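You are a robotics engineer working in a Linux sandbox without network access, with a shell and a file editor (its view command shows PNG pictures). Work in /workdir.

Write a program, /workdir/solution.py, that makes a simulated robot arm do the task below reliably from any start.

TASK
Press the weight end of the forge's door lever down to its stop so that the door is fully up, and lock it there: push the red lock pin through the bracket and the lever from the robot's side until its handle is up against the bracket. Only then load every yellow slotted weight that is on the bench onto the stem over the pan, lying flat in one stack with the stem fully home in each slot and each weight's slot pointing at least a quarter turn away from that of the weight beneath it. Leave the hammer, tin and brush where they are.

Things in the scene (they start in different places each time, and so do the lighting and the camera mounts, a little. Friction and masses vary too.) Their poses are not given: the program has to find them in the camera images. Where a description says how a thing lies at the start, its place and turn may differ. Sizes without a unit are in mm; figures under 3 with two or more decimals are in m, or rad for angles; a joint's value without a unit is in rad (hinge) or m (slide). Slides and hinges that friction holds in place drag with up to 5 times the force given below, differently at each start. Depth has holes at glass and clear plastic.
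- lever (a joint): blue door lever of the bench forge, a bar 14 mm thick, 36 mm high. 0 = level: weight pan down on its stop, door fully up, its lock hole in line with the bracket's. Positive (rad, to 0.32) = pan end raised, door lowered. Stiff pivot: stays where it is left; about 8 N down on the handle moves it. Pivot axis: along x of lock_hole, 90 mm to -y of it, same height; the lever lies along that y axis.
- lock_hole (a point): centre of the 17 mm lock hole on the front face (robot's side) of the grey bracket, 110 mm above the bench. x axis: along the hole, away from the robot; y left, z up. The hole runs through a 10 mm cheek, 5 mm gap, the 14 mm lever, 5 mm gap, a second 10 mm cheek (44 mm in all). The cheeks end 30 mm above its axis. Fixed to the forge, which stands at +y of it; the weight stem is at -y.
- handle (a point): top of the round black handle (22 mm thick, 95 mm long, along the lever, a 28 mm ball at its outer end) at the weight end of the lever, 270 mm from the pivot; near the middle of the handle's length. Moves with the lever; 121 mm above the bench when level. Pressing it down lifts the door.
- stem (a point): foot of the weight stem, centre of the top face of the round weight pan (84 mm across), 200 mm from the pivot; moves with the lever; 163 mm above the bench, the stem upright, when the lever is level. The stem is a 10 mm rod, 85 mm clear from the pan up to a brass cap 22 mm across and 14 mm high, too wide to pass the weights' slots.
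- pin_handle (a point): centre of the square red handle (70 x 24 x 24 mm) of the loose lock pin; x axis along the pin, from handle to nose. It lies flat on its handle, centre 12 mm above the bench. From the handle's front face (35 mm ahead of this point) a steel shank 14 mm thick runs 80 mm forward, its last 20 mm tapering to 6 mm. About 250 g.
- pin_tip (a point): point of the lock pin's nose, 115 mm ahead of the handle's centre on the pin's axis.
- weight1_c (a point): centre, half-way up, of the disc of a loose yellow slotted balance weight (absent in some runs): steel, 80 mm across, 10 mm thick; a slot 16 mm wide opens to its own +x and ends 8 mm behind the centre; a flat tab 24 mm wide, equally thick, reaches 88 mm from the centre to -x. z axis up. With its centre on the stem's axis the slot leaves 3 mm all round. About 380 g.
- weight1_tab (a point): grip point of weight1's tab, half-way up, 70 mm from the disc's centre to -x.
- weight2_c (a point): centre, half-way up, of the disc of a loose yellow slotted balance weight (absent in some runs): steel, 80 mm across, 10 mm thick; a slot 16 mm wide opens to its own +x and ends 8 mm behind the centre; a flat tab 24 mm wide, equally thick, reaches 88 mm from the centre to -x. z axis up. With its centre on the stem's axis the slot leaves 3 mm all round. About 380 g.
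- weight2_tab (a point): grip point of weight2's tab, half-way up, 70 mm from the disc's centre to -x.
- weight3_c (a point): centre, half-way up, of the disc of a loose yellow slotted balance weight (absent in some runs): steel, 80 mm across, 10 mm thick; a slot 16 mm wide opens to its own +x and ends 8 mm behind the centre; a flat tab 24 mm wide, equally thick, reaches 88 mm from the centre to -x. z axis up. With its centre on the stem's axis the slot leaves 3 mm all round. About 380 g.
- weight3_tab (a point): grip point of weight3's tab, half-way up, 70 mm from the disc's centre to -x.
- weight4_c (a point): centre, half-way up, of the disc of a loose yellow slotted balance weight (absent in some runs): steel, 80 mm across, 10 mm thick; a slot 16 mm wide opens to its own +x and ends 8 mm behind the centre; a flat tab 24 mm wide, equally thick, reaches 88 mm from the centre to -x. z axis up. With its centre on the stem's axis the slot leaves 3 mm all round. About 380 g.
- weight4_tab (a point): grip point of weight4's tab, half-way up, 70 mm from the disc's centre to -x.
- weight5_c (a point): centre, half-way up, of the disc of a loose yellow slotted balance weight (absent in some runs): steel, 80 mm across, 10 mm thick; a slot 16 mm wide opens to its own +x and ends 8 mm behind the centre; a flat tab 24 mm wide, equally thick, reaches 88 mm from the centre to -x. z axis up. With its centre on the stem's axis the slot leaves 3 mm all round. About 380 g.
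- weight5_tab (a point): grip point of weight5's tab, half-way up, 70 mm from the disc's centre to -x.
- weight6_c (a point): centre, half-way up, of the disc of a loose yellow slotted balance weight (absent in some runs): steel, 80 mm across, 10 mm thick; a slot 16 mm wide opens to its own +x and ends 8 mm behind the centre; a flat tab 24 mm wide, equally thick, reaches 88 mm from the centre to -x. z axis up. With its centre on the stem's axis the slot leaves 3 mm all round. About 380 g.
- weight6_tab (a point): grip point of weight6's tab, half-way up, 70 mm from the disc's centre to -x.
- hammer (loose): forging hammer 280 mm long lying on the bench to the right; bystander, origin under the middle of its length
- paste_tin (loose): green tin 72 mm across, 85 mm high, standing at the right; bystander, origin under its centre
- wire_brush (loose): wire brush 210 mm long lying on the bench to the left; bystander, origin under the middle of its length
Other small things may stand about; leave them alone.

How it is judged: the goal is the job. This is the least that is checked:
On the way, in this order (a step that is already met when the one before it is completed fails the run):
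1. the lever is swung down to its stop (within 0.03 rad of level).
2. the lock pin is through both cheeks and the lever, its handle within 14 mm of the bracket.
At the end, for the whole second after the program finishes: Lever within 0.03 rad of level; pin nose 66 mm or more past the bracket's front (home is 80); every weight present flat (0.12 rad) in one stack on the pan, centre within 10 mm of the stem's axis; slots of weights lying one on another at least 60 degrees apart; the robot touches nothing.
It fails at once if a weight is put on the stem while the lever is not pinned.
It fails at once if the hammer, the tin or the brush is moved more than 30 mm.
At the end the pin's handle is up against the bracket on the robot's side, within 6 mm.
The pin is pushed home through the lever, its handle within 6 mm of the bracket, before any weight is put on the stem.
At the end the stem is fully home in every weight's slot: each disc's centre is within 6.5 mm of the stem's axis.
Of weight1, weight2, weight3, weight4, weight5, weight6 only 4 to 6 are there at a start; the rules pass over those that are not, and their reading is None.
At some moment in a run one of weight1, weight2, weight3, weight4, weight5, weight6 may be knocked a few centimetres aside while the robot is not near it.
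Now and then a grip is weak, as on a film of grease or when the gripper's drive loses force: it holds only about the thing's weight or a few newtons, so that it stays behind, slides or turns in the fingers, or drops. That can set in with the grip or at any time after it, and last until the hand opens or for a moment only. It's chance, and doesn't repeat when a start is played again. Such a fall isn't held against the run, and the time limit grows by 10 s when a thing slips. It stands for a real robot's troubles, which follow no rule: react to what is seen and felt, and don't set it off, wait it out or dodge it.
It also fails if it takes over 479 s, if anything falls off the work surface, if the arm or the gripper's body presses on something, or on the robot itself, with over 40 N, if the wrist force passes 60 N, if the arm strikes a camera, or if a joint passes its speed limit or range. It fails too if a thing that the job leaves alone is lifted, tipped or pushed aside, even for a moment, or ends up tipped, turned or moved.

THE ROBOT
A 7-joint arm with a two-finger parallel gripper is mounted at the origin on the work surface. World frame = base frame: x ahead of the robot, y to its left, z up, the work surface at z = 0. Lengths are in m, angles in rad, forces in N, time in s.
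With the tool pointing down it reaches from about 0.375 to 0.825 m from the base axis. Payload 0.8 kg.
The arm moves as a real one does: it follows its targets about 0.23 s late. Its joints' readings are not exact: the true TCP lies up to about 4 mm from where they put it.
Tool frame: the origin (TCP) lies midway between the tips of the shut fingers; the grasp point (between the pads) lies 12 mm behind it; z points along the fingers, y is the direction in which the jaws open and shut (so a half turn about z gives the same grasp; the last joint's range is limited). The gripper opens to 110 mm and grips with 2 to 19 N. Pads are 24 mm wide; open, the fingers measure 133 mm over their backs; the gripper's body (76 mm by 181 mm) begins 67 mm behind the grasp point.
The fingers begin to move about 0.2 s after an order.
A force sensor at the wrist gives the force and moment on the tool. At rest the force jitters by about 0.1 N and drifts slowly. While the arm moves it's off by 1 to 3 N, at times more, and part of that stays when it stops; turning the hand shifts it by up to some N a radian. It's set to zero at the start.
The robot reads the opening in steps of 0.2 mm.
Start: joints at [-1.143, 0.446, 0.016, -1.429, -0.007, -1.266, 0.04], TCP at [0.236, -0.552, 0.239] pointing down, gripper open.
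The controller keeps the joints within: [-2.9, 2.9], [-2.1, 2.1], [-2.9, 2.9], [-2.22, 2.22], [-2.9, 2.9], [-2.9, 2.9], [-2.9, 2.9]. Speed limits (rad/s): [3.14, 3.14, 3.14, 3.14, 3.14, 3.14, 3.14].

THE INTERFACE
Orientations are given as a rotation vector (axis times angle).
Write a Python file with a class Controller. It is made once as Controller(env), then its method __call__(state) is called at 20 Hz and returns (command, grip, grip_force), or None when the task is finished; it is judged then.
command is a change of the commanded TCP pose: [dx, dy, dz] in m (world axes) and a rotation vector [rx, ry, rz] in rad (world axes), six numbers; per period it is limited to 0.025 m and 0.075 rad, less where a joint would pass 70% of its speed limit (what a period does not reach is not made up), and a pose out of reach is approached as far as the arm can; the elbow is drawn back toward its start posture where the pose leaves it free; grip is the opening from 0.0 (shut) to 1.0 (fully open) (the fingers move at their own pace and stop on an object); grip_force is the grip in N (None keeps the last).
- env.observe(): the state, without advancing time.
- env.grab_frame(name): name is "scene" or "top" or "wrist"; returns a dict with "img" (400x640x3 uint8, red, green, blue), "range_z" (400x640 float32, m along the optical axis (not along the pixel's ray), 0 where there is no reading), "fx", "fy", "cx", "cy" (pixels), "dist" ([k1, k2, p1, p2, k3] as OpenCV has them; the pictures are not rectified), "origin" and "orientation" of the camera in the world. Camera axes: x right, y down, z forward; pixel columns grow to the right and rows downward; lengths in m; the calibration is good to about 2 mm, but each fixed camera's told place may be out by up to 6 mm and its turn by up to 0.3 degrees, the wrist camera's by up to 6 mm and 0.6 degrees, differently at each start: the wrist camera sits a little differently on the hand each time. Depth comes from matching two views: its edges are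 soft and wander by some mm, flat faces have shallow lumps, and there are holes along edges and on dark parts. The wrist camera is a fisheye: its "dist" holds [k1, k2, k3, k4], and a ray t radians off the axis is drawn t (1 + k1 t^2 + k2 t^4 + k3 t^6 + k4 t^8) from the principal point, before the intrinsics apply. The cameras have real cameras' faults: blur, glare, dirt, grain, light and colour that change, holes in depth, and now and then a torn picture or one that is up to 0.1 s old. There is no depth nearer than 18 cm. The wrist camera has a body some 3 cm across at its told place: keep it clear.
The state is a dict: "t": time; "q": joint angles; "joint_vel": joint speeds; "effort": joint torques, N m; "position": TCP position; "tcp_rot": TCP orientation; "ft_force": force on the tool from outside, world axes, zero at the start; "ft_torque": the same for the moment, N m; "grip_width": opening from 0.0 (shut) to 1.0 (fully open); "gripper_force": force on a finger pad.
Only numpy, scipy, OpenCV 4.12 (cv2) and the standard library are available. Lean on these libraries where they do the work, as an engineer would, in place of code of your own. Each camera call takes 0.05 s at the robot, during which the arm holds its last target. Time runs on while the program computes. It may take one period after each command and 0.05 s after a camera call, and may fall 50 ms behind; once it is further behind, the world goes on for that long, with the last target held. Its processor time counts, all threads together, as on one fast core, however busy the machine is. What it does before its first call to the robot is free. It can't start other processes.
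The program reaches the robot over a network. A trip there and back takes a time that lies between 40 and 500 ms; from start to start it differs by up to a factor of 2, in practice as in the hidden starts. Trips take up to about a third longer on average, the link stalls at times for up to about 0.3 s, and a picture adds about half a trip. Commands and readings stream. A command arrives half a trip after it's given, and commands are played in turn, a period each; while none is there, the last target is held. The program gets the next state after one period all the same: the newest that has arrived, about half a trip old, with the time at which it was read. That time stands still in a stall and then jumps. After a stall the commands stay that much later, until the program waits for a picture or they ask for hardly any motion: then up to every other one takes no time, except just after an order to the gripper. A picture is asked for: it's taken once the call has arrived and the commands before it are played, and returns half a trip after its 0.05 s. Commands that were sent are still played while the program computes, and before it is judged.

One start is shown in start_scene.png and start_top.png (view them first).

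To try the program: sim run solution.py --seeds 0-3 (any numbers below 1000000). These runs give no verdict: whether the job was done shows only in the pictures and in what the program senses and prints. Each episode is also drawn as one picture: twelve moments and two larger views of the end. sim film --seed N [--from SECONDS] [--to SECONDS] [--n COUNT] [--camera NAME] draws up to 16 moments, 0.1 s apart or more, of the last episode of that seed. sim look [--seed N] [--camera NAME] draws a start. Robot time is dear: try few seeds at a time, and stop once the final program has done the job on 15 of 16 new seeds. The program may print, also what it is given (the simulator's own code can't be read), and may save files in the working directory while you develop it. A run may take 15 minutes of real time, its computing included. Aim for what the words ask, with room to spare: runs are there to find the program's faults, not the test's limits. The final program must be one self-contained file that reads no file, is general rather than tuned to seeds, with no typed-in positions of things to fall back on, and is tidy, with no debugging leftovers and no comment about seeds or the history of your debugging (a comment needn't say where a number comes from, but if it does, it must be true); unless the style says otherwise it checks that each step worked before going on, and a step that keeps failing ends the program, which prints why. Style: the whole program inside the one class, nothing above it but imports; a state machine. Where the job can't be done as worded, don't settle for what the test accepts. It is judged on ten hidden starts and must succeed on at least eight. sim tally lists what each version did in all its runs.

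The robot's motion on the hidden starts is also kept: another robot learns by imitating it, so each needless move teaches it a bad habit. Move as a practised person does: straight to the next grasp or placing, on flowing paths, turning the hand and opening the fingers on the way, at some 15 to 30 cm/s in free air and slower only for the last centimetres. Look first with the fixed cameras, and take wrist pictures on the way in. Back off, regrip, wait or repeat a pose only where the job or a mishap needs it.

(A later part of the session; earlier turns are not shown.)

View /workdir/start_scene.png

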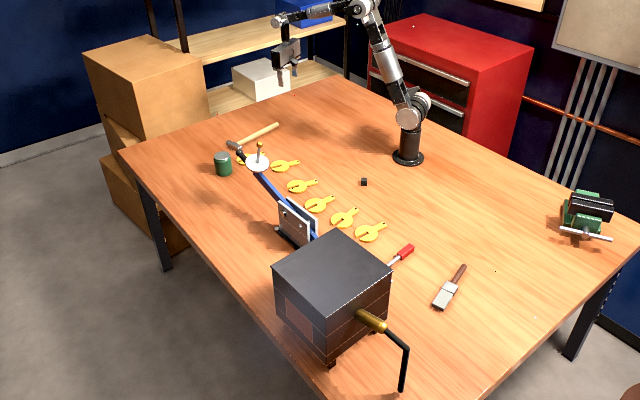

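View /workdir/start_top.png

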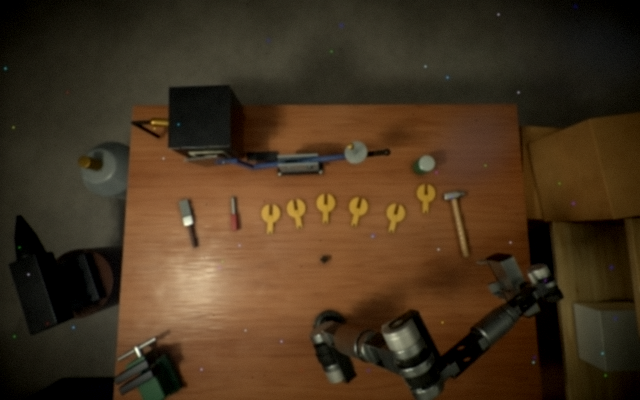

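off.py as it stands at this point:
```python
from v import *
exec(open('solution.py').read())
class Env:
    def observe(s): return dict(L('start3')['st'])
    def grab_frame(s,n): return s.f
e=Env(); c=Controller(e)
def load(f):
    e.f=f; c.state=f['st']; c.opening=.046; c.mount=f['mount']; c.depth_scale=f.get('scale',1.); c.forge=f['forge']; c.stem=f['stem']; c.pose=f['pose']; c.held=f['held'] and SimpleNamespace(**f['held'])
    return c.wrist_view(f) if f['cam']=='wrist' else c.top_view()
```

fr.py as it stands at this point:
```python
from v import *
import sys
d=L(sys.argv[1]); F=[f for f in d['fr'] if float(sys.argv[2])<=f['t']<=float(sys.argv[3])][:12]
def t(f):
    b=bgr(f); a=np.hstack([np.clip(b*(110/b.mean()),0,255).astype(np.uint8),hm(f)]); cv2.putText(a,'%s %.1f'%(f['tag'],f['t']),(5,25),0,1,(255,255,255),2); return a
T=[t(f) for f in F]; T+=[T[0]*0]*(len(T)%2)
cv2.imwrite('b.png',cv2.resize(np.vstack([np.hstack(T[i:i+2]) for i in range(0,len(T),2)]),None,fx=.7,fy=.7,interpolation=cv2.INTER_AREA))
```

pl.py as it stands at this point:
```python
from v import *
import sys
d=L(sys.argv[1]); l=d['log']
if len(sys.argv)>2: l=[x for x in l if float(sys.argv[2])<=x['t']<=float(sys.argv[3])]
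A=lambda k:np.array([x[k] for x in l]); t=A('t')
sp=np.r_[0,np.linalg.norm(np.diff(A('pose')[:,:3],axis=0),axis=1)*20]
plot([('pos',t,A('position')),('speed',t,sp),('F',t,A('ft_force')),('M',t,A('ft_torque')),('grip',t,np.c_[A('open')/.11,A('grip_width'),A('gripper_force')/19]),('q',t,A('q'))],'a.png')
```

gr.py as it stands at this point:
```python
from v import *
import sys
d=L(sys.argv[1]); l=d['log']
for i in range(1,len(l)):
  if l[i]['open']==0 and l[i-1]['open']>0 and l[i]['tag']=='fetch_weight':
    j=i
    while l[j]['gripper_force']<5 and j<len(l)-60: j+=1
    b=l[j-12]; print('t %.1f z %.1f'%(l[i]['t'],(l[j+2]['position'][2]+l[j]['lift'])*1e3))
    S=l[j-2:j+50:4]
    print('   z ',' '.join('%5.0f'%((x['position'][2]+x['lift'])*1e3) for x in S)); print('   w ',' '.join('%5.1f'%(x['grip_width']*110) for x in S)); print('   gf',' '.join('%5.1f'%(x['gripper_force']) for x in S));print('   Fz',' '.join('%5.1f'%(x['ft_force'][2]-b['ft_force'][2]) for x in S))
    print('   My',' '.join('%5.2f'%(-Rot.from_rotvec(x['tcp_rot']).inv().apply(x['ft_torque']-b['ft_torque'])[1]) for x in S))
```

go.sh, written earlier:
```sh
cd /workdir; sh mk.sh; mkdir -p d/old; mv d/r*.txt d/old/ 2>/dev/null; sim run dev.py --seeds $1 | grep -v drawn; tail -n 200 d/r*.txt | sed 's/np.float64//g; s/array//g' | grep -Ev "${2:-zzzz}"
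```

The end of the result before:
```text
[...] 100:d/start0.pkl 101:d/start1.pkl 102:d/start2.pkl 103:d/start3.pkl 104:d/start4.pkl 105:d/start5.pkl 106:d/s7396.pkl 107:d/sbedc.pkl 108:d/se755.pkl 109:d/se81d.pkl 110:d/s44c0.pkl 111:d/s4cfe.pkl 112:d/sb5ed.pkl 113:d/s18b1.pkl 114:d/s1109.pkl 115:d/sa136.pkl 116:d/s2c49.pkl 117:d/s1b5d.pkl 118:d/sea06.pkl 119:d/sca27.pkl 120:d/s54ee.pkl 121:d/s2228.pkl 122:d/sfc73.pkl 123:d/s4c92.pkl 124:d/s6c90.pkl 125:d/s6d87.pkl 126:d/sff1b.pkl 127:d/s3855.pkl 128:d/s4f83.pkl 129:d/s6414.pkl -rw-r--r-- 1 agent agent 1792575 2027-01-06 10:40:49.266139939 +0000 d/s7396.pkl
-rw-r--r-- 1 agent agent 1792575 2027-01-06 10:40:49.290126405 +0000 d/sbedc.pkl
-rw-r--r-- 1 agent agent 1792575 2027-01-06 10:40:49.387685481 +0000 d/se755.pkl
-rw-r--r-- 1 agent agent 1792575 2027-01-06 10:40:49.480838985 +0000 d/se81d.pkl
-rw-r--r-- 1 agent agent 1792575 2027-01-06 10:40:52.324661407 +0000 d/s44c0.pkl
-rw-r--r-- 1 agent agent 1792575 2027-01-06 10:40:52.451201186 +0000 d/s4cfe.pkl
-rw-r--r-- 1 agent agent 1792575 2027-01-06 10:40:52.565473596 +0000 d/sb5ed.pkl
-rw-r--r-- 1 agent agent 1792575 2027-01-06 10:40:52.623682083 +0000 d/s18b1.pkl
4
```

```bash
cd /workdir && cat > nm.py <<'E'
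import zlib,numpy as np
class Controller:
    def __init__(s,env): print('%04x'%(zlib.crc32(np.array(env.grab_frame('top')['origin']).round(4).tobytes())&0xffff))
    def __call__(s,st): return None
E
sim run nm.py --seeds 112-119 | grep -Ev 'peaks|printed|drawn' | paste - - | cut -c1-9,40-
```

```text
seed 112:
seed 113:
seed 114:
seed 115:
seed 116:
seed 117:
seed 118:
seed 119:
8 run
```

```bash
cd /workdir && sim run nm.py --seeds 112-119 | grep -E '^seed|^    [0-9a-f]{4}$' | cut -c1-9 | paste - -
```

```text
seed 112:	    ea06
seed 113:	    ca27
seed 114:	    54ee
seed 115:	    2228
seed 116:	    fc73
seed 117:	    4c92
seed 118:	    6d87
seed 119:	    6c90
```

```bash
cd /workdir && echo 0 > inject; sh go.sh 113,116,118,12 'cap-stem|forge|trim|count '
```

```text
seed 113: ran (67.73 s, 5.39 s of it while the program computed)
  peaks (forces smoothed over 0.04 s; joint_speed as a share of its limit): {'wrist_N': 22.06, 'joint_speed': 0.42}
  printed:
    27.1 s: the pin does not sit right in the fingers
    33.5 s: the pin is not where it was expected
    36.8 s: the pin is not where it was expected
    42.2 s: the pin is not where it was expected
    52.3 s: the pin is not where it was expected
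    60.7 s: the pin is not where it was expected
    Giving up: the pin is not where it was expected, 6 times.
    log rca27
seed 116: ran (84.06 s, 3.85 s of it while the program computed)
  peaks (forces smoothed over 0.04 s; joint_speed as a share of its limit): {'wrist_N': 19.89, 'joint_speed': 0.49}
  printed:
    Done: lever pinned, 5 weights on the stem.
    log rfc73
seed 118: ran (128.39 s, 5.31 s of it while the program computed)
  peaks (forces smoothed over 0.04 s; joint_speed as a share of its limit): {'wrist_N': 27.05, 'joint_speed': 0.36}
  printed:
    54.9 s: a weight is not where it was expected
    112.0 s: the missing weight is nowhere to be seen
    Giving up: the missing weight is nowhere to be seen, 2 times.
    log r6d87
seed 12: ran (111.42 s, 4.16 s of it while the program computed)
  peaks (forces smoothed over 0.04 s; joint_speed as a share of its limit): {'wrist_N': 25.94, 'joint_speed': 0.67}
  printed:
    30.0 s: the weight lies awkwardly
    31.2 s: the weight slipped out
    35.7 s: the weight lies awkwardly
    37.7 s: the weight does not sit right in the fingers
    Done: lever pinned, 5 weights on the stem.
    log ra788
4 run
==> d/r6d87.txt <==
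16.9 fetch_pin grasp [0.472 0.384 0.012] [0.48 0.   0.  ] (([0.482, 0.389, 0.003, 0.483, 0.005]), 0.046, True, False)
22.2 carry_pin held [-0.533 -0.065] w 23.9
26.1 check_pin pin [ 1.6  0.2 -4.4] ((-0.008), (-0.072))
29.4 fetch_weight grasp [ 0.518 -0.252  0.01 ] [-0.11  0.   -0.  ] (([ 0.465, -0.246,  0.001, -0.109,  0.   ]), 0.046, True, False)
34.8 carry_weight held [0.235 0.   ] w 23.9
38.3 check_stack STACK [  1.2   0.3 173.1] [60.069  0.001 -0.002]
41.4 fetch_weight grasp [0.539 0.022 0.01 ] [-0.26 -0.    0.  ] (([ 0.487,  0.036,  0.001, -0.258, -0.001]), 0.046, True, False)
46.5 carry_weight held [0.446 0.003] w 23.9
50.0 check_stack STACK [  2.3   1.6 183. ] [-60.132  -0.001   0.003]
54.9 fetch_weight SETBACK a weight is not where it was expected fetch_weight
57.3 fetch_weight grasp [0.555 0.154 0.01 ] [0.11 0.   0.  ] (([0.503, 0.148, 0.001, 0.113, 0.   ]), 0.046, True, False)
65.8 carry_weight held [1.843 0.089] w 23.9
69.3 check_stack STACK [  1.7  -0.9 193.1] [60.399 -0.001  0.003]
72.8 fetch_weight grasp [0.517 0.303 0.01 ] [ 0.42 -0.   -0.  ] (([ 0.469,  0.281,  0.001,  0.419, -0.001]), 0.046, True, False)
78.6 carry_weight held [ 0.361 -0.003] w 23.9
82.0 check_stack STACK [  2.6   2.2 203. ] [-59.693  -0.001  -0.003]
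85.6 fetch_weight grasp [ 0.51  -0.449  0.01 ] [ 0.12 -0.    0.  ] (([ 0.457, -0.455,  0.001,  0.12 , -0.001]), 0.046, True, False)
91.1 carry_weight held [ 0.136 -0.008] w 23.9
94.5 check_stack STACK [  1.   -0.2 213. ] [60.49  -0.001  0.001]
112.0 search SETBACK the missing weight is nowhere to be seen search
126.4 search SETBACK the missing weight is nowhere to be seen search

==> d/ra788.txt <==
15.7 fetch_pin grasp [0.437 0.369 0.012] [0.36 0.   0.  ] (([0.448, 0.373, 0.003, 0.36 , 0.001]), 0.046, True, False)
20.6 carry_pin held [-0.343 -0.072] w 23.9
24.3 check_pin pin [ 0.6  0.4 -4.3] ((0.003), (-0.079))
27.0 fetch_weight grasp [0.559 0.036 0.01 ] [ 0.51 -0.    0.  ] (([ 0.5  ,  0.003,  0.005,  0.507, -0.351]), 0.036, False, False)
30.0 fetch_weight SETBACK the weight lies awkwardly move_aside
31.2 move_aside SETBACK the weight slipped out fetch_weight
32.6 fetch_weight grasp [0.56  0.037 0.01 ] [ 0.46  0.   -0.  ] (([ 0.499,  0.007,  0.005,  0.46 , -0.349]), 0.036, False, False)
35.7 fetch_weight SETBACK the weight lies awkwardly move_aside
37.7 move_aside hanging 1.6715064835558777
37.7 move_aside SETBACK the weight does not sit right in the fingers lay_down
39.9 lay_down hanging 1.606047421429731
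47.9 fetch_weight grasp [0.53  0.139 0.01 ] [-0.4  0.  -0. ] (([ 0.481,  0.16 ,  0.001, -0.402,  0.   ]), 0.046, True, False)
53.6 carry_weight held [0.495 0.001] w 23.9
57.0 check_stack STACK [  1.6   1.1 173.1] [-59.789  -0.001  -0.002]
59.9 fetch_weight grasp [ 0.537 -0.193  0.01 ] [-0.12  0.    0.  ] (([ 0.484, -0.187,  0.001, -0.124,  0.002]), 0.046, True, False)
64.9 carry_weight held [ 0.416 -0.007] w 23.9
68.4 check_stack STACK [  1.3   1.  183. ] [60.065 -0.     0.003]
71.5 fetch_weight grasp [ 0.473 -0.324  0.01 ] [-0.29 -0.    0.  ] (([ 0.422, -0.309,  0.001, -0.285, -0.   ]), 0.046, True, False)
78.0 carry_weight held [ 0.083 -0.009] w 23.9
81.5 check_stack STACK [  2.3   1.4 193. ] [-59.951  -0.001   0.004]
85.5 fetch_weight grasp [ 0.52  -0.445  0.01 ] [ 0.21  0.   -0.  ] (([ 0.468, -0.456,  0.001,  0.213,  0.001]), 0.046, True, False)
90.9 carry_weight held [ 1.549 -0.006] w 23.9
94.3 check_stack STACK [  1.1   0.7 203.1] [60.44   0.    -0.002]
97.7 fetch_weight grasp [0.439 0.362 0.01 ] [ 0.47 -0.    0.  ] (([ 0.392,  0.338,  0.001,  0.47 , -0.003]), 0.046, True, False)
103.3 carry_weight held [0.88  0.003] w 23.9
106.8 check_stack STACK [  2.3   3.  213. ] [-59.619  -0.001   0.003]

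==> d/rca27.txt <==
15.4 fetch_pin grasp [0.494 0.396 0.012] [-0.27 -0.    0.  ] (([ 0.505,  0.393,  0.007, -0.272, -0.351]), 0.036, False, False)
15.4 fetch_pin grasp [0.459 0.396 0.012] [-0.27  0.    0.  ] (([ 0.456,  0.396,  0.003, -0.272,  0.   ]), 0.046, True, False)
19.6 fetch_pin SETBACK the pin had to be drawn clear back_off
21.9 fetch_pin grasp [0.461 0.396 0.012] [-0.26  0.    0.  ] (([ 0.458,  0.396,  0.004, -0.26 , -0.098]), 0.046, True, False)
27.1 carry_pin held [0.743 0.186] w 23.9
27.1 carry_pin SETBACK the pin does not sit right in the fingers lay_down
28.9 lay_down hanging 0.0
33.5 fetch_pin SETBACK the pin is not where it was expected search
36.8 fetch_pin SETBACK the pin is not where it was expected search
42.2 fetch_pin SETBACK the pin is not where it was expected search
52.3 fetch_pin SETBACK the pin is not where it was expected search
60.7 fetch_pin SETBACK the pin is not where it was expected search
65.3 fetch_pin SETBACK the pin is not where it was expected search

==> d/rfc73.txt <==
15.2 fetch_pin grasp [0.418 0.425 0.012] [ 0.42 -0.01  0.  ] (([ 0.429,  0.43 ,  0.003,  0.424, -0.006]), 0.046, True, False)
19.8 carry_pin held [-0.823 -0.047] w 23.9
23.6 check_pin pin [ 1.8  0.1 -4.4] ((0.004), (-0.081))
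25.8 fetch_weight grasp [0.574 0.028 0.01 ] [ 0.37  0.   -0.  ] (([ 0.525,  0.009,  0.003,  0.373, -0.2  ]), 0.046, True, False)
30.8 carry_weight held [-0.173 -0.01 ] w 23.7
34.4 check_stack STACK [  1.9   2.8 173.1] [-59.961   0.     -0.001]
36.7 fetch_weight grasp [ 0.585 -0.108  0.01 ] [-0.33  0.   -0.  ] (([ 0.535, -0.091,  0.002, -0.332, -0.099]), 0.046, True, False)
41.6 carry_weight held [-0.005 -0.015] w 23.9
45.1 check_stack STACK [  1.6  -0.2 183. ] [59.931  0.001 -0.002]
48.1 fetch_weight grasp [0.479 0.085 0.01 ] [-0.34  0.    0.  ] (([ 0.429,  0.103,  0.001, -0.338,  0.   ]), 0.046, True, False)
52.5 carry_weight held [ 0.276 -0.006] w 23.9
56.0 check_stack STACK [  2.7   1.9 193.1] [-60.026  -0.      0.003]
58.9 fetch_weight grasp [ 0.463 -0.225  0.01 ] [ 0.19 -0.    0.  ] (([ 0.411, -0.235,  0.001,  0.191, -0.001]), 0.046, True, False)
63.5 carry_weight held [ 0.425 -0.011] w 23.9
67.0 check_stack STACK [  1.2  -0.4 203. ] [60.055 -0.001  0.002]
69.8 fetch_weight grasp [ 0.57  -0.433  0.01 ] [ 0.23 -0.    0.  ] (([ 0.518, -0.444,  0.001,  0.226, -0.001]), 0.046, True, False)
76.6 carry_weight held [-0.519 -0.018] w 23.9
80.1 check_stack STACK [  1.6   1.7 213. ] [-59.7    -0.001   0.004]
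```

```bash
cd /workdir && grep recount d/r6d87.txt; python3 - <<'E'
from off import *
d=L('r6d87'); e.f=d['fr'][0]; v=c.top_view(); print([w.at.round(3) for w in c.find_weights(*c.bench_plan(v))])
for f in d['fr']:
  if f['tag'] in('check_lever','fetch_pin'): v=load(f); print(f['tag'],[(w.at.round(3),round(w.yaw,2)) for w in c.spot(v,'weight',v.origin,.33)])
d=L('ra788');f=[f for f in d['fr'] if abs(f['t']-27)<.1][0]; v=load(f); c.clutter=np.zeros((0,3)); c.pinned=True
w=c.spot(v,'weight',np.array([.559,.036,.01]),.11)[0]; seen=c.surroundings(w,v); g=c.choose_grasp(w,seen)
for dd in (.007,.035,.06):
  p=c.thing(w.at-dd*c.heading(c.forge[2]),w.yaw,'weight'); print(dd,seen[c.covered(p,seen)].round(3)[:5], c.too_near(c.shifted(g.pose,p.at-w.at)), c.choose_grasp(p,seen))
E
python3 fr.py r6d87 53 58; cp b.png c.png; python3 fr.py rca27 21 38
```

View /workdir/b.png

View /workdir/c.png

```text
13.2 check_lever recount 3 6
16.9 fetch_pin recount 6 6
[array([ 0.509, -0.443,  0.01 ]), array([ 0.533, -0.199,  0.01 ]), array([0.537, 0.025, 0.01 ])]
check_lever [(array([ 0.533, -0.2  ,  0.01 ]), np.float64(-0.11)), (array([0.554, 0.154, 0.01 ]), np.float64(0.13)), (array([0.516, 0.302, 0.01 ]), np.float64(0.42)), (array([0.538, 0.022, 0.01 ]), np.float64(-0.26)), (array([0.493, 0.054, 0.01 ]), np.float64(2.89))]
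fetch_pin [(array([0.516, 0.303, 0.01 ]), np.float64(0.41)), (array([0.554, 0.155, 0.01 ]), np.float64(0.11))]
0.007 [] [-0.0219] namespace(pose=array([ 0.5058,  0.011 ,  0.005 ,  0.5065, -0.35  ]), opening=0.036, held=namespace(kind='weight', at=array([ 0.0516,  0.    , -0.0133]), droop=0.35, turn=0), fit=False, tight=np.False_)
0.035 [] [0.0058] namespace(pose=array([0.4779, 0.0129, 0.0009, 0.5065, 0.    ]), opening=0.046, held=namespace(kind='weight', at=array([0.053 , 0.    , 0.0093]), droop=-0.0, turn=0.0), fit=True, tight=np.False_)
0.06 [] [0.0305] namespace(pose=array([0.453 , 0.0146, 0.0009, 0.5065, 0.    ]), opening=0.046, held=namespace(kind='weight', at=array([0.053 , 0.    , 0.0093]), droop=-0.0, turn=0.0), fit=True, tight=np.False_)
```

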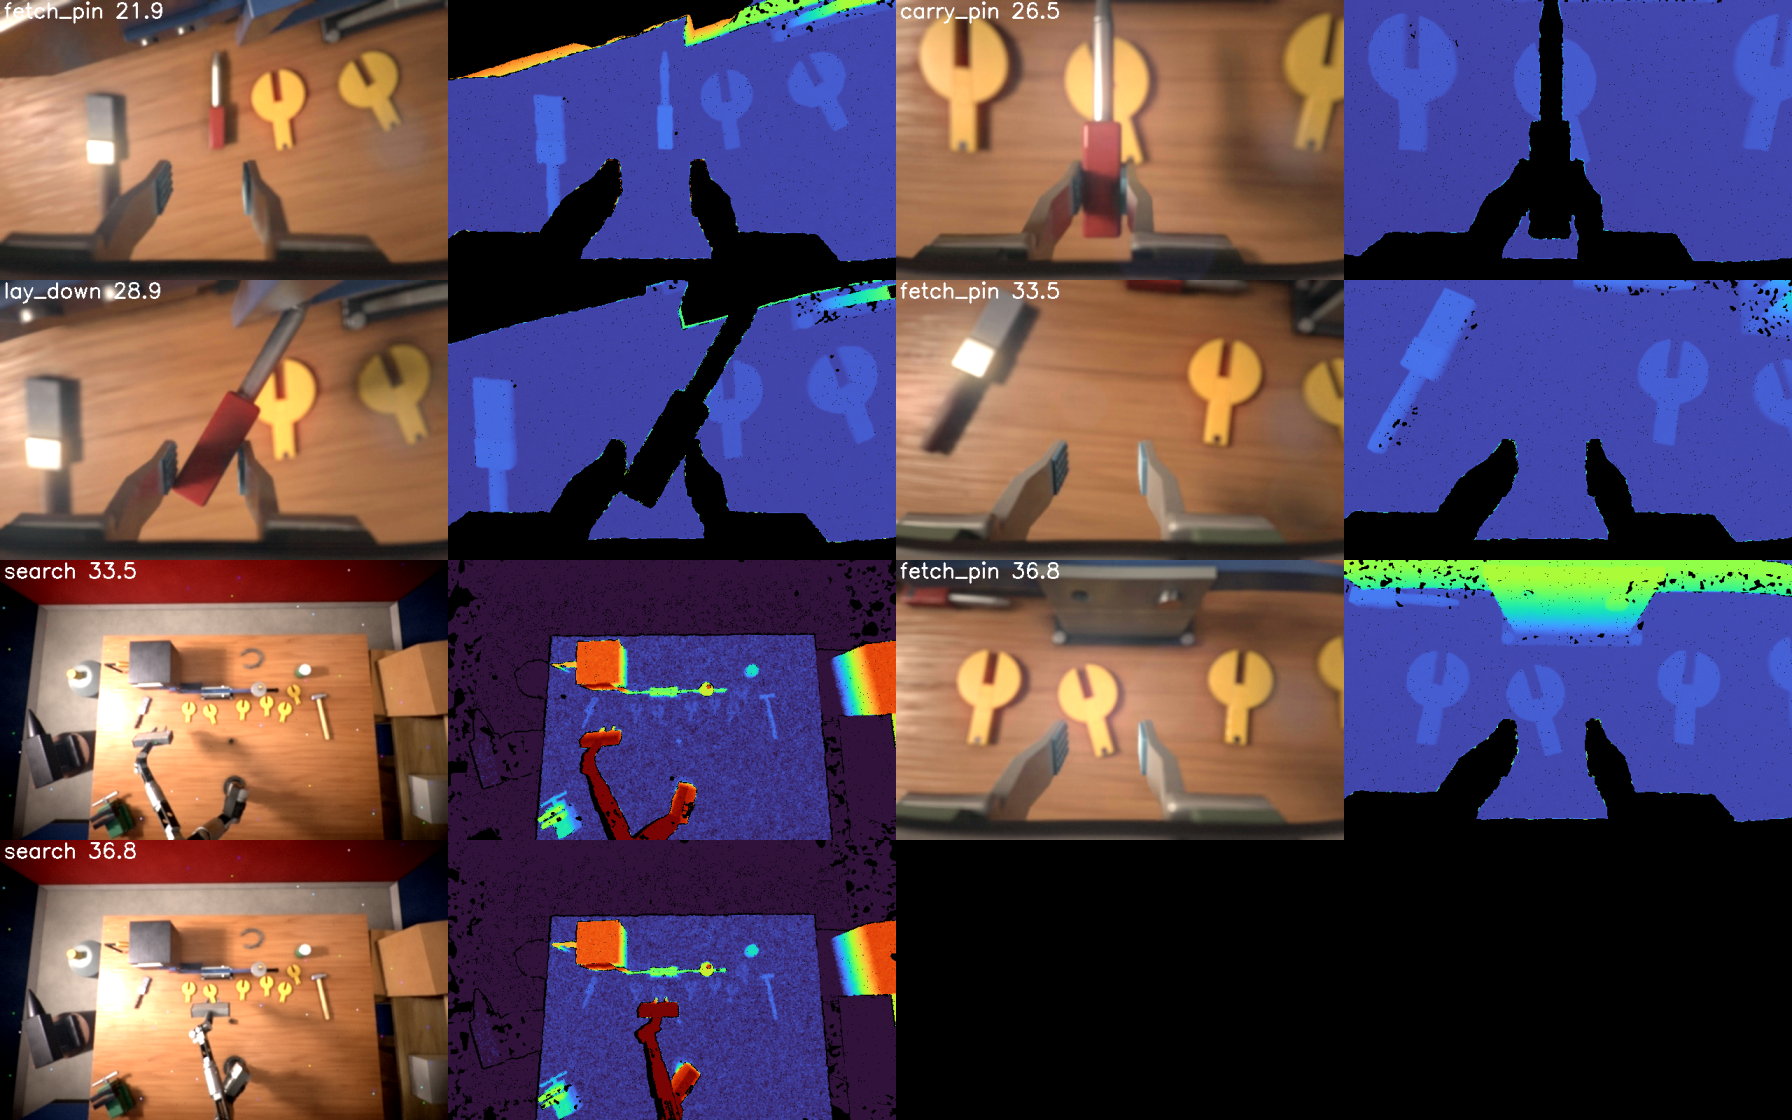

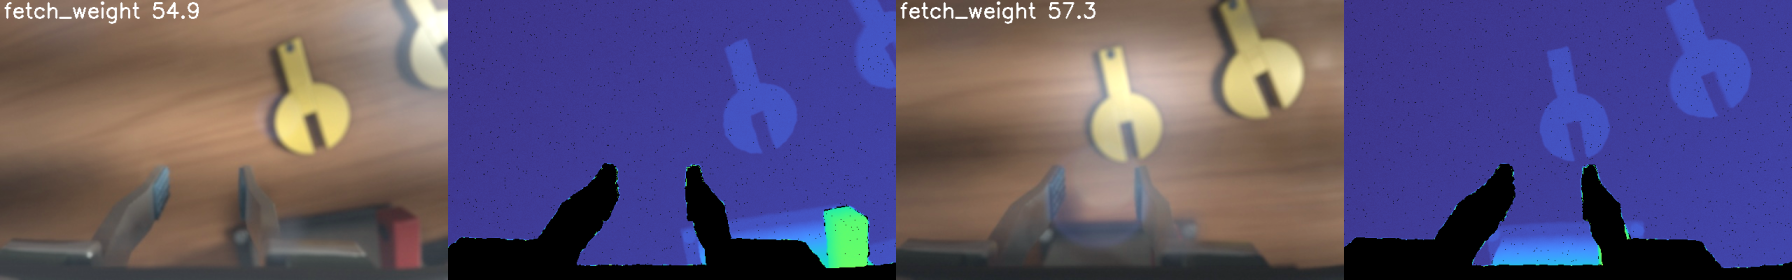

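```bash
cd /workdir && cat > t16.py <<'E'
from off import *
import glob,os
ims=[]
for n in ['rca27','rfc73','r9176','r6d87']:
  for f in L(n)['fr']:
    if f['tag']=='carry_pin':
      v=load(f); fo=c.fit_outline; R={}
      def hook(view,field,o,*a,**k):
        r=fo(view,field,o,*a,**k); R.update(v=view,o=o,r=r); return r
      c.fit_outline=hook; c.measure_held(v); c.fit_outline=fo; print(n,R['r'],c.held,c.mount)
      im=up(cv2.cvtColor((v.blind*120+60).astype(np.uint8),cv2.COLOR_GRAY2BGR),2)
      for p,col in((np.zeros(3),(0,255,0)),(R['r'][0],(0,0,255))):
        for q in c.project(R['v'],R['o'](p).mean(1)): cv2.circle(im,tuple((q*2+.5).astype(int).tolist()),1,col,-1)
      ims.append(im[:760,450:800])
cv2.imwrite('a.png',np.hstack(ims))
E
python3 t16.py
```

View /workdir/a.png

```text
rca27 (array([0.0007, 0.001 , 0.1855]), np.float64(1.0)) namespace(kind='pin', at=array([0.0038, 0.    , 0.0075]), droop=0.1, turn=0.0) [ 0.0043 -0.0013 -0.001  -0.0105]
rfc73 (array([-0.0008,  0.    , -0.0475]), np.float64(1.0)) namespace(kind='pin', at=array([-0.012,  0.   ,  0.009]), droop=-0.0, turn=0.0) [ 0.0041  0.0026 -0.0021 -0.0127]
r9176 (array([-0.0009,  0.0004, -0.0754]), np.float64(1.0)) namespace(kind='pin', at=array([-0.012, -0.   ,  0.009]), droop=-0.0, turn=0.0) [-0.0009 -0.0038  0.0021 -0.0115]
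r9176 (array([-0.0019, -0.0001, -0.1093]), np.float64(0.9767441860465116)) namespace(kind='pin', at=array([-0.012, -0.   ,  0.009]), droop=-0.0, turn=0.0) [-0.0009 -0.0038  0.0021 -0.0115]
r6d87 (array([-0.0005, -0.0002, -0.0648]), np.float64(1.0)) namespace(kind='pin', at=array([-0.012,  0.   ,  0.009]), droop=-0.0, turn=0.0) [-0.      0.0016 -0.003  -0.011 ]
```

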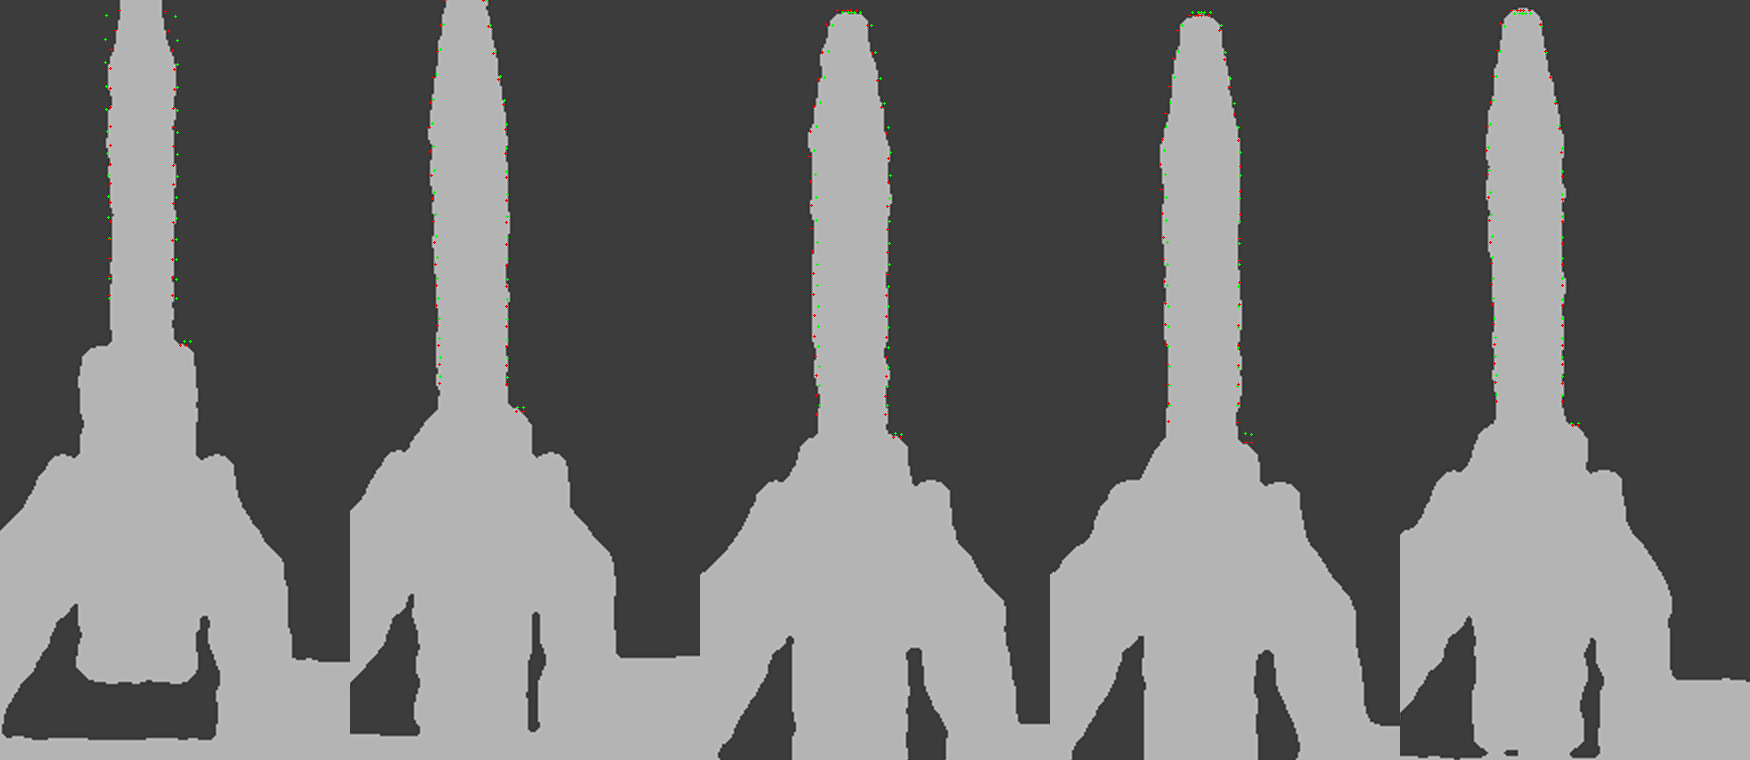

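```bash
cd /workdir && python3 pl.py rca27 15 30; sim film --seed 113 --from 24 --to 27 --n 12
```

View /workdir/a.png

```text
picture: /workdir/pics/part_5_113.png
```

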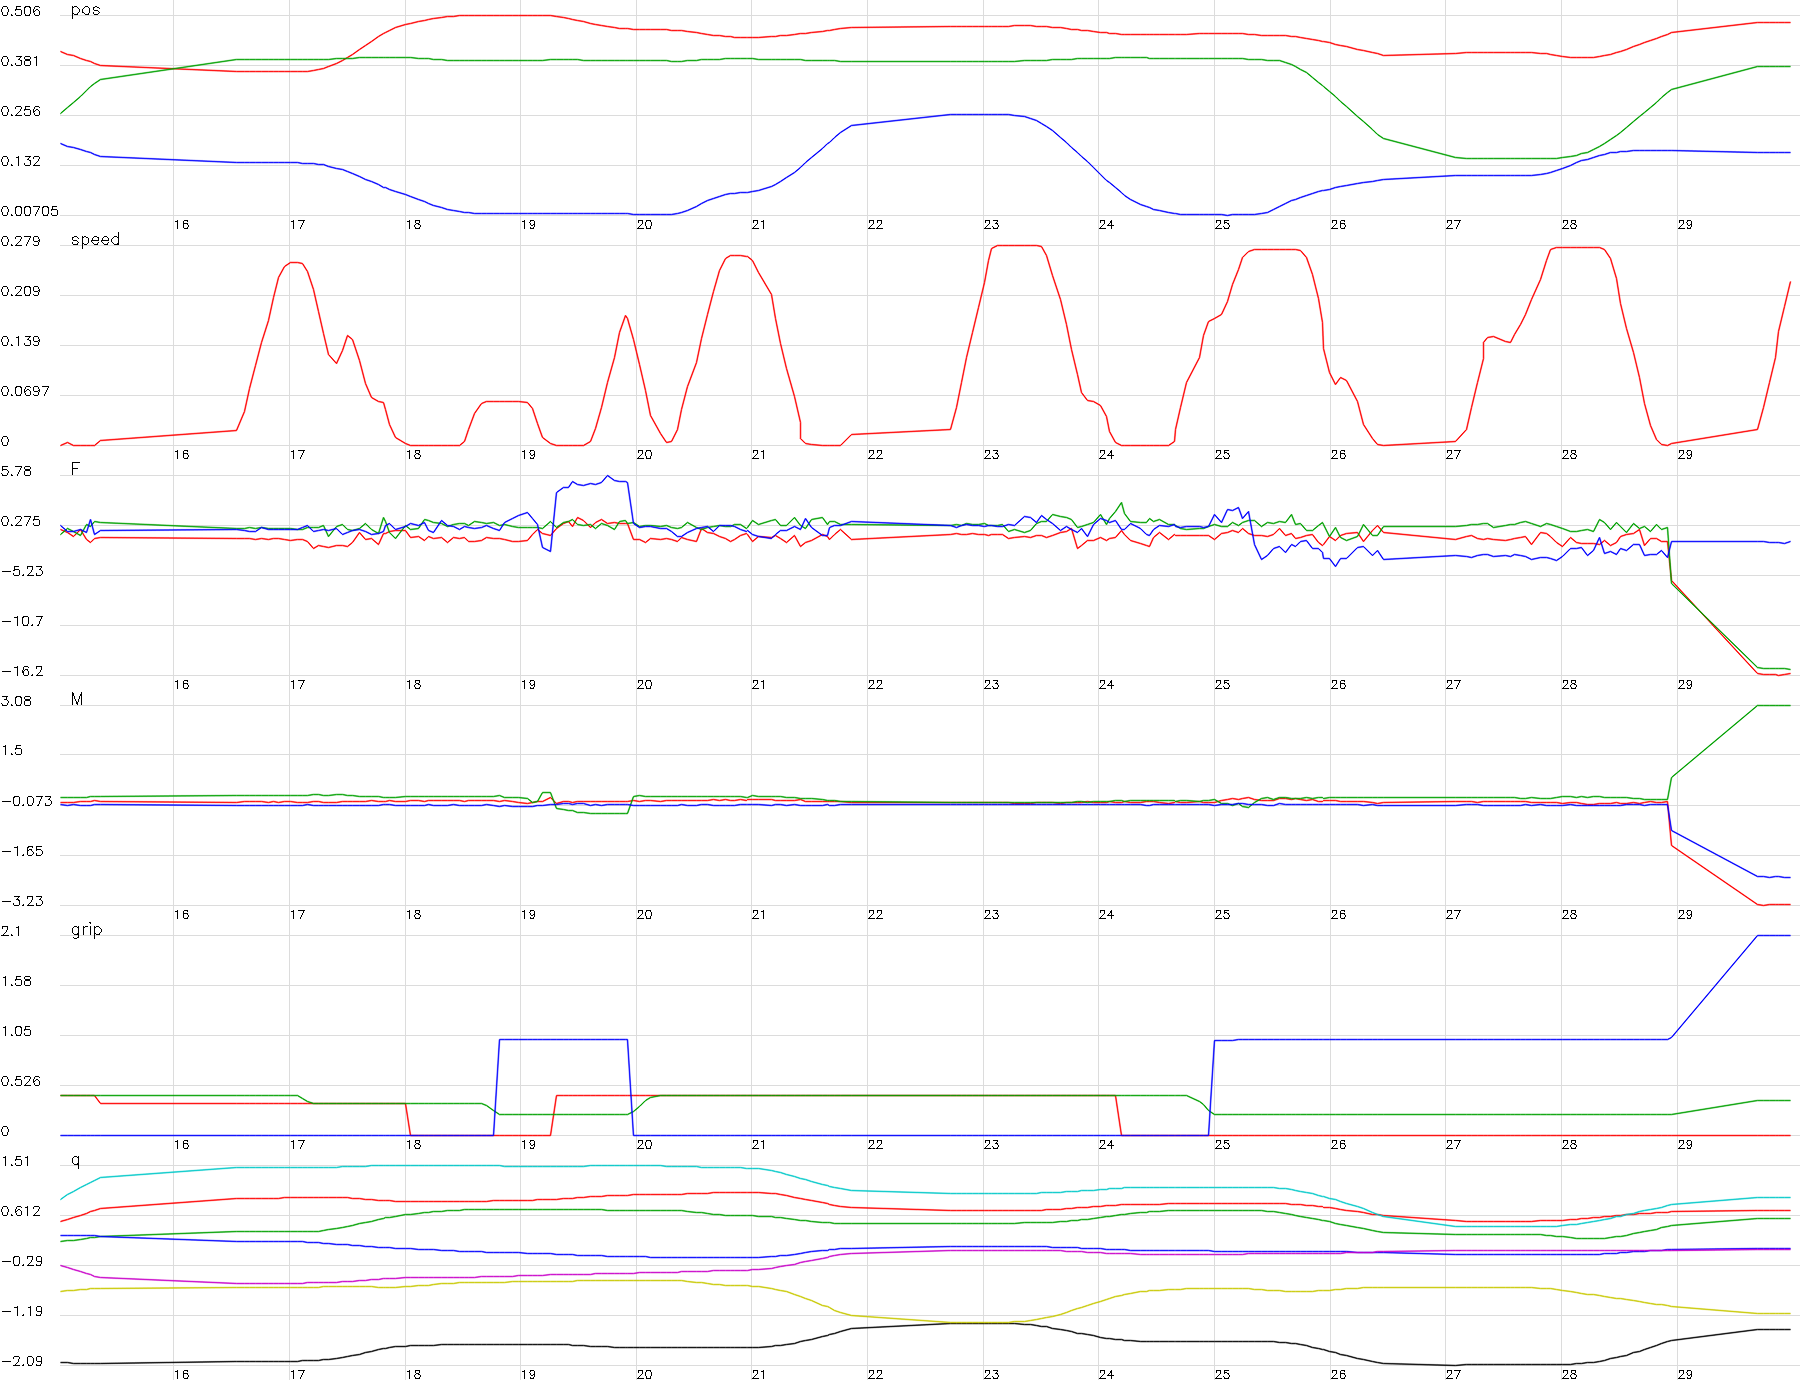

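```bash
cd /workdir && cat > t17.py <<'E'
from off import *
ims=[]
for n,ts in [('r9176',[78.2]),('rbe23',[42.8]),('rd461',[123.4,125.1]),('r6d87',[65.8]),('r006d',[96.5])]:
  for f in L(n)['fr']:
    if f['tag'] in('carry_weight','lay_down') and any(-.1<t-f['t']<.9 for t in ts):
      v=load(f); fo=c.fit_outline; R={}
      def hook(view,field,o,*a,**k):
        r=fo(view,field,o,*a,**k); R.update(v=view,o=o,r=r); return r
      c.fit_outline=hook; s=c.measure_held(v); r1=R['r']
      im=up(cv2.cvtColor((v.blind*120+60).astype(np.uint8),cv2.COLOR_GRAY2BGR),1.5)
      for p,col in((np.zeros(3),(0,255,0)),(R['r'][0],(0,0,255))):
        for q in c.project(R['v'],R['o'](p).mean(1)): cv2.circle(im,tuple((q*1.5+.5).astype(int).tolist()),1,col,-1)
      c.held.at,c.held.droop=c.slipped(*s),c.held.droop+s[1]; c.measure_held(v)
      c.fit_outline=fo; print(n,f['t'],r1,R['r'],f['st']['grip_width']*110)
      ims.append(im[:500,300:650])
cv2.imwrite('a.png',np.hstack(ims))
E
python3 t17.py; python3 gr.py r9176 | grep -A5 't 7[3-6]'; python3 gr.py rbe23 | grep -A5 't 3[89]\|t 40'
```

View /workdir/a.png

```text
r9176 77.5333 (array([-0.0008,  0.0008,  0.2176]), np.float64(0.9733333333333334)) (array([0.    , 0.0008, 0.0005]), np.float64(0.9733333333333334)) 23.890750182083032
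rbe23 42.2417 (array([-0.0001,  0.0001,  0.2377]), np.float64(0.9466666666666667)) (array([0.    , 0.0001, 0.0001]), np.float64(0.9466666666666667)) 23.890750182083032
rd461 122.6 (array([0.    , 0.0008, 0.1502]), np.float64(1.0)) (array([0.    , 0.0009, 0.0004]), np.float64(1.0)) 23.890750182083032
rd461 125.0917 (array([0.    , 0.0009, 0.1537]), np.float64(0.9866666666666667)) (array([0.    , 0.0009, 0.0005]), np.float64(0.9866666666666667)) 23.890750182083032
t 75.3 z 0.8
   z      1     1     1    10    50    81   106   137   197   198   198   198   200
   w   36.2  23.9  23.9  23.9  23.9  23.9  23.9  23.9  23.9  23.9  23.9  23.9  23.9
   gf   0.0  18.9  18.9  18.9  19.0  19.0  19.0  19.0  19.0  19.0  19.0  19.0  19.0
   Fz   0.4   1.4   0.3  -3.9  -0.8  -2.8  -2.9  -2.6  -3.1  -3.0  -3.0  -2.7  -2.1
   My  0.00  0.07 -0.16  0.09 -0.01  0.09  0.08  0.08  0.08  0.10  0.13  0.05  0.09
t 40.4 z 0.7
   z      1     1     1    12    46    85   171   177   178   179   184   198   212
   w   38.2  23.9  23.9  23.9  23.9  23.9  23.7  23.7  24.1  23.7  23.7  23.7  23.7
   gf   0.0  19.0  19.0  19.0  19.0  19.0  19.0  19.0   3.0  19.0  19.0  19.0  19.0
   Fz   0.4   5.5   5.4  -3.7  -3.2  -3.5  -2.8  -3.6  -1.9  -4.4  -3.8  -3.3  -1.7
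   My -0.01  0.38  0.11  0.10  0.09  0.11  0.12  0.12 -0.10  0.39 -0.07 -0.01  0.03
```

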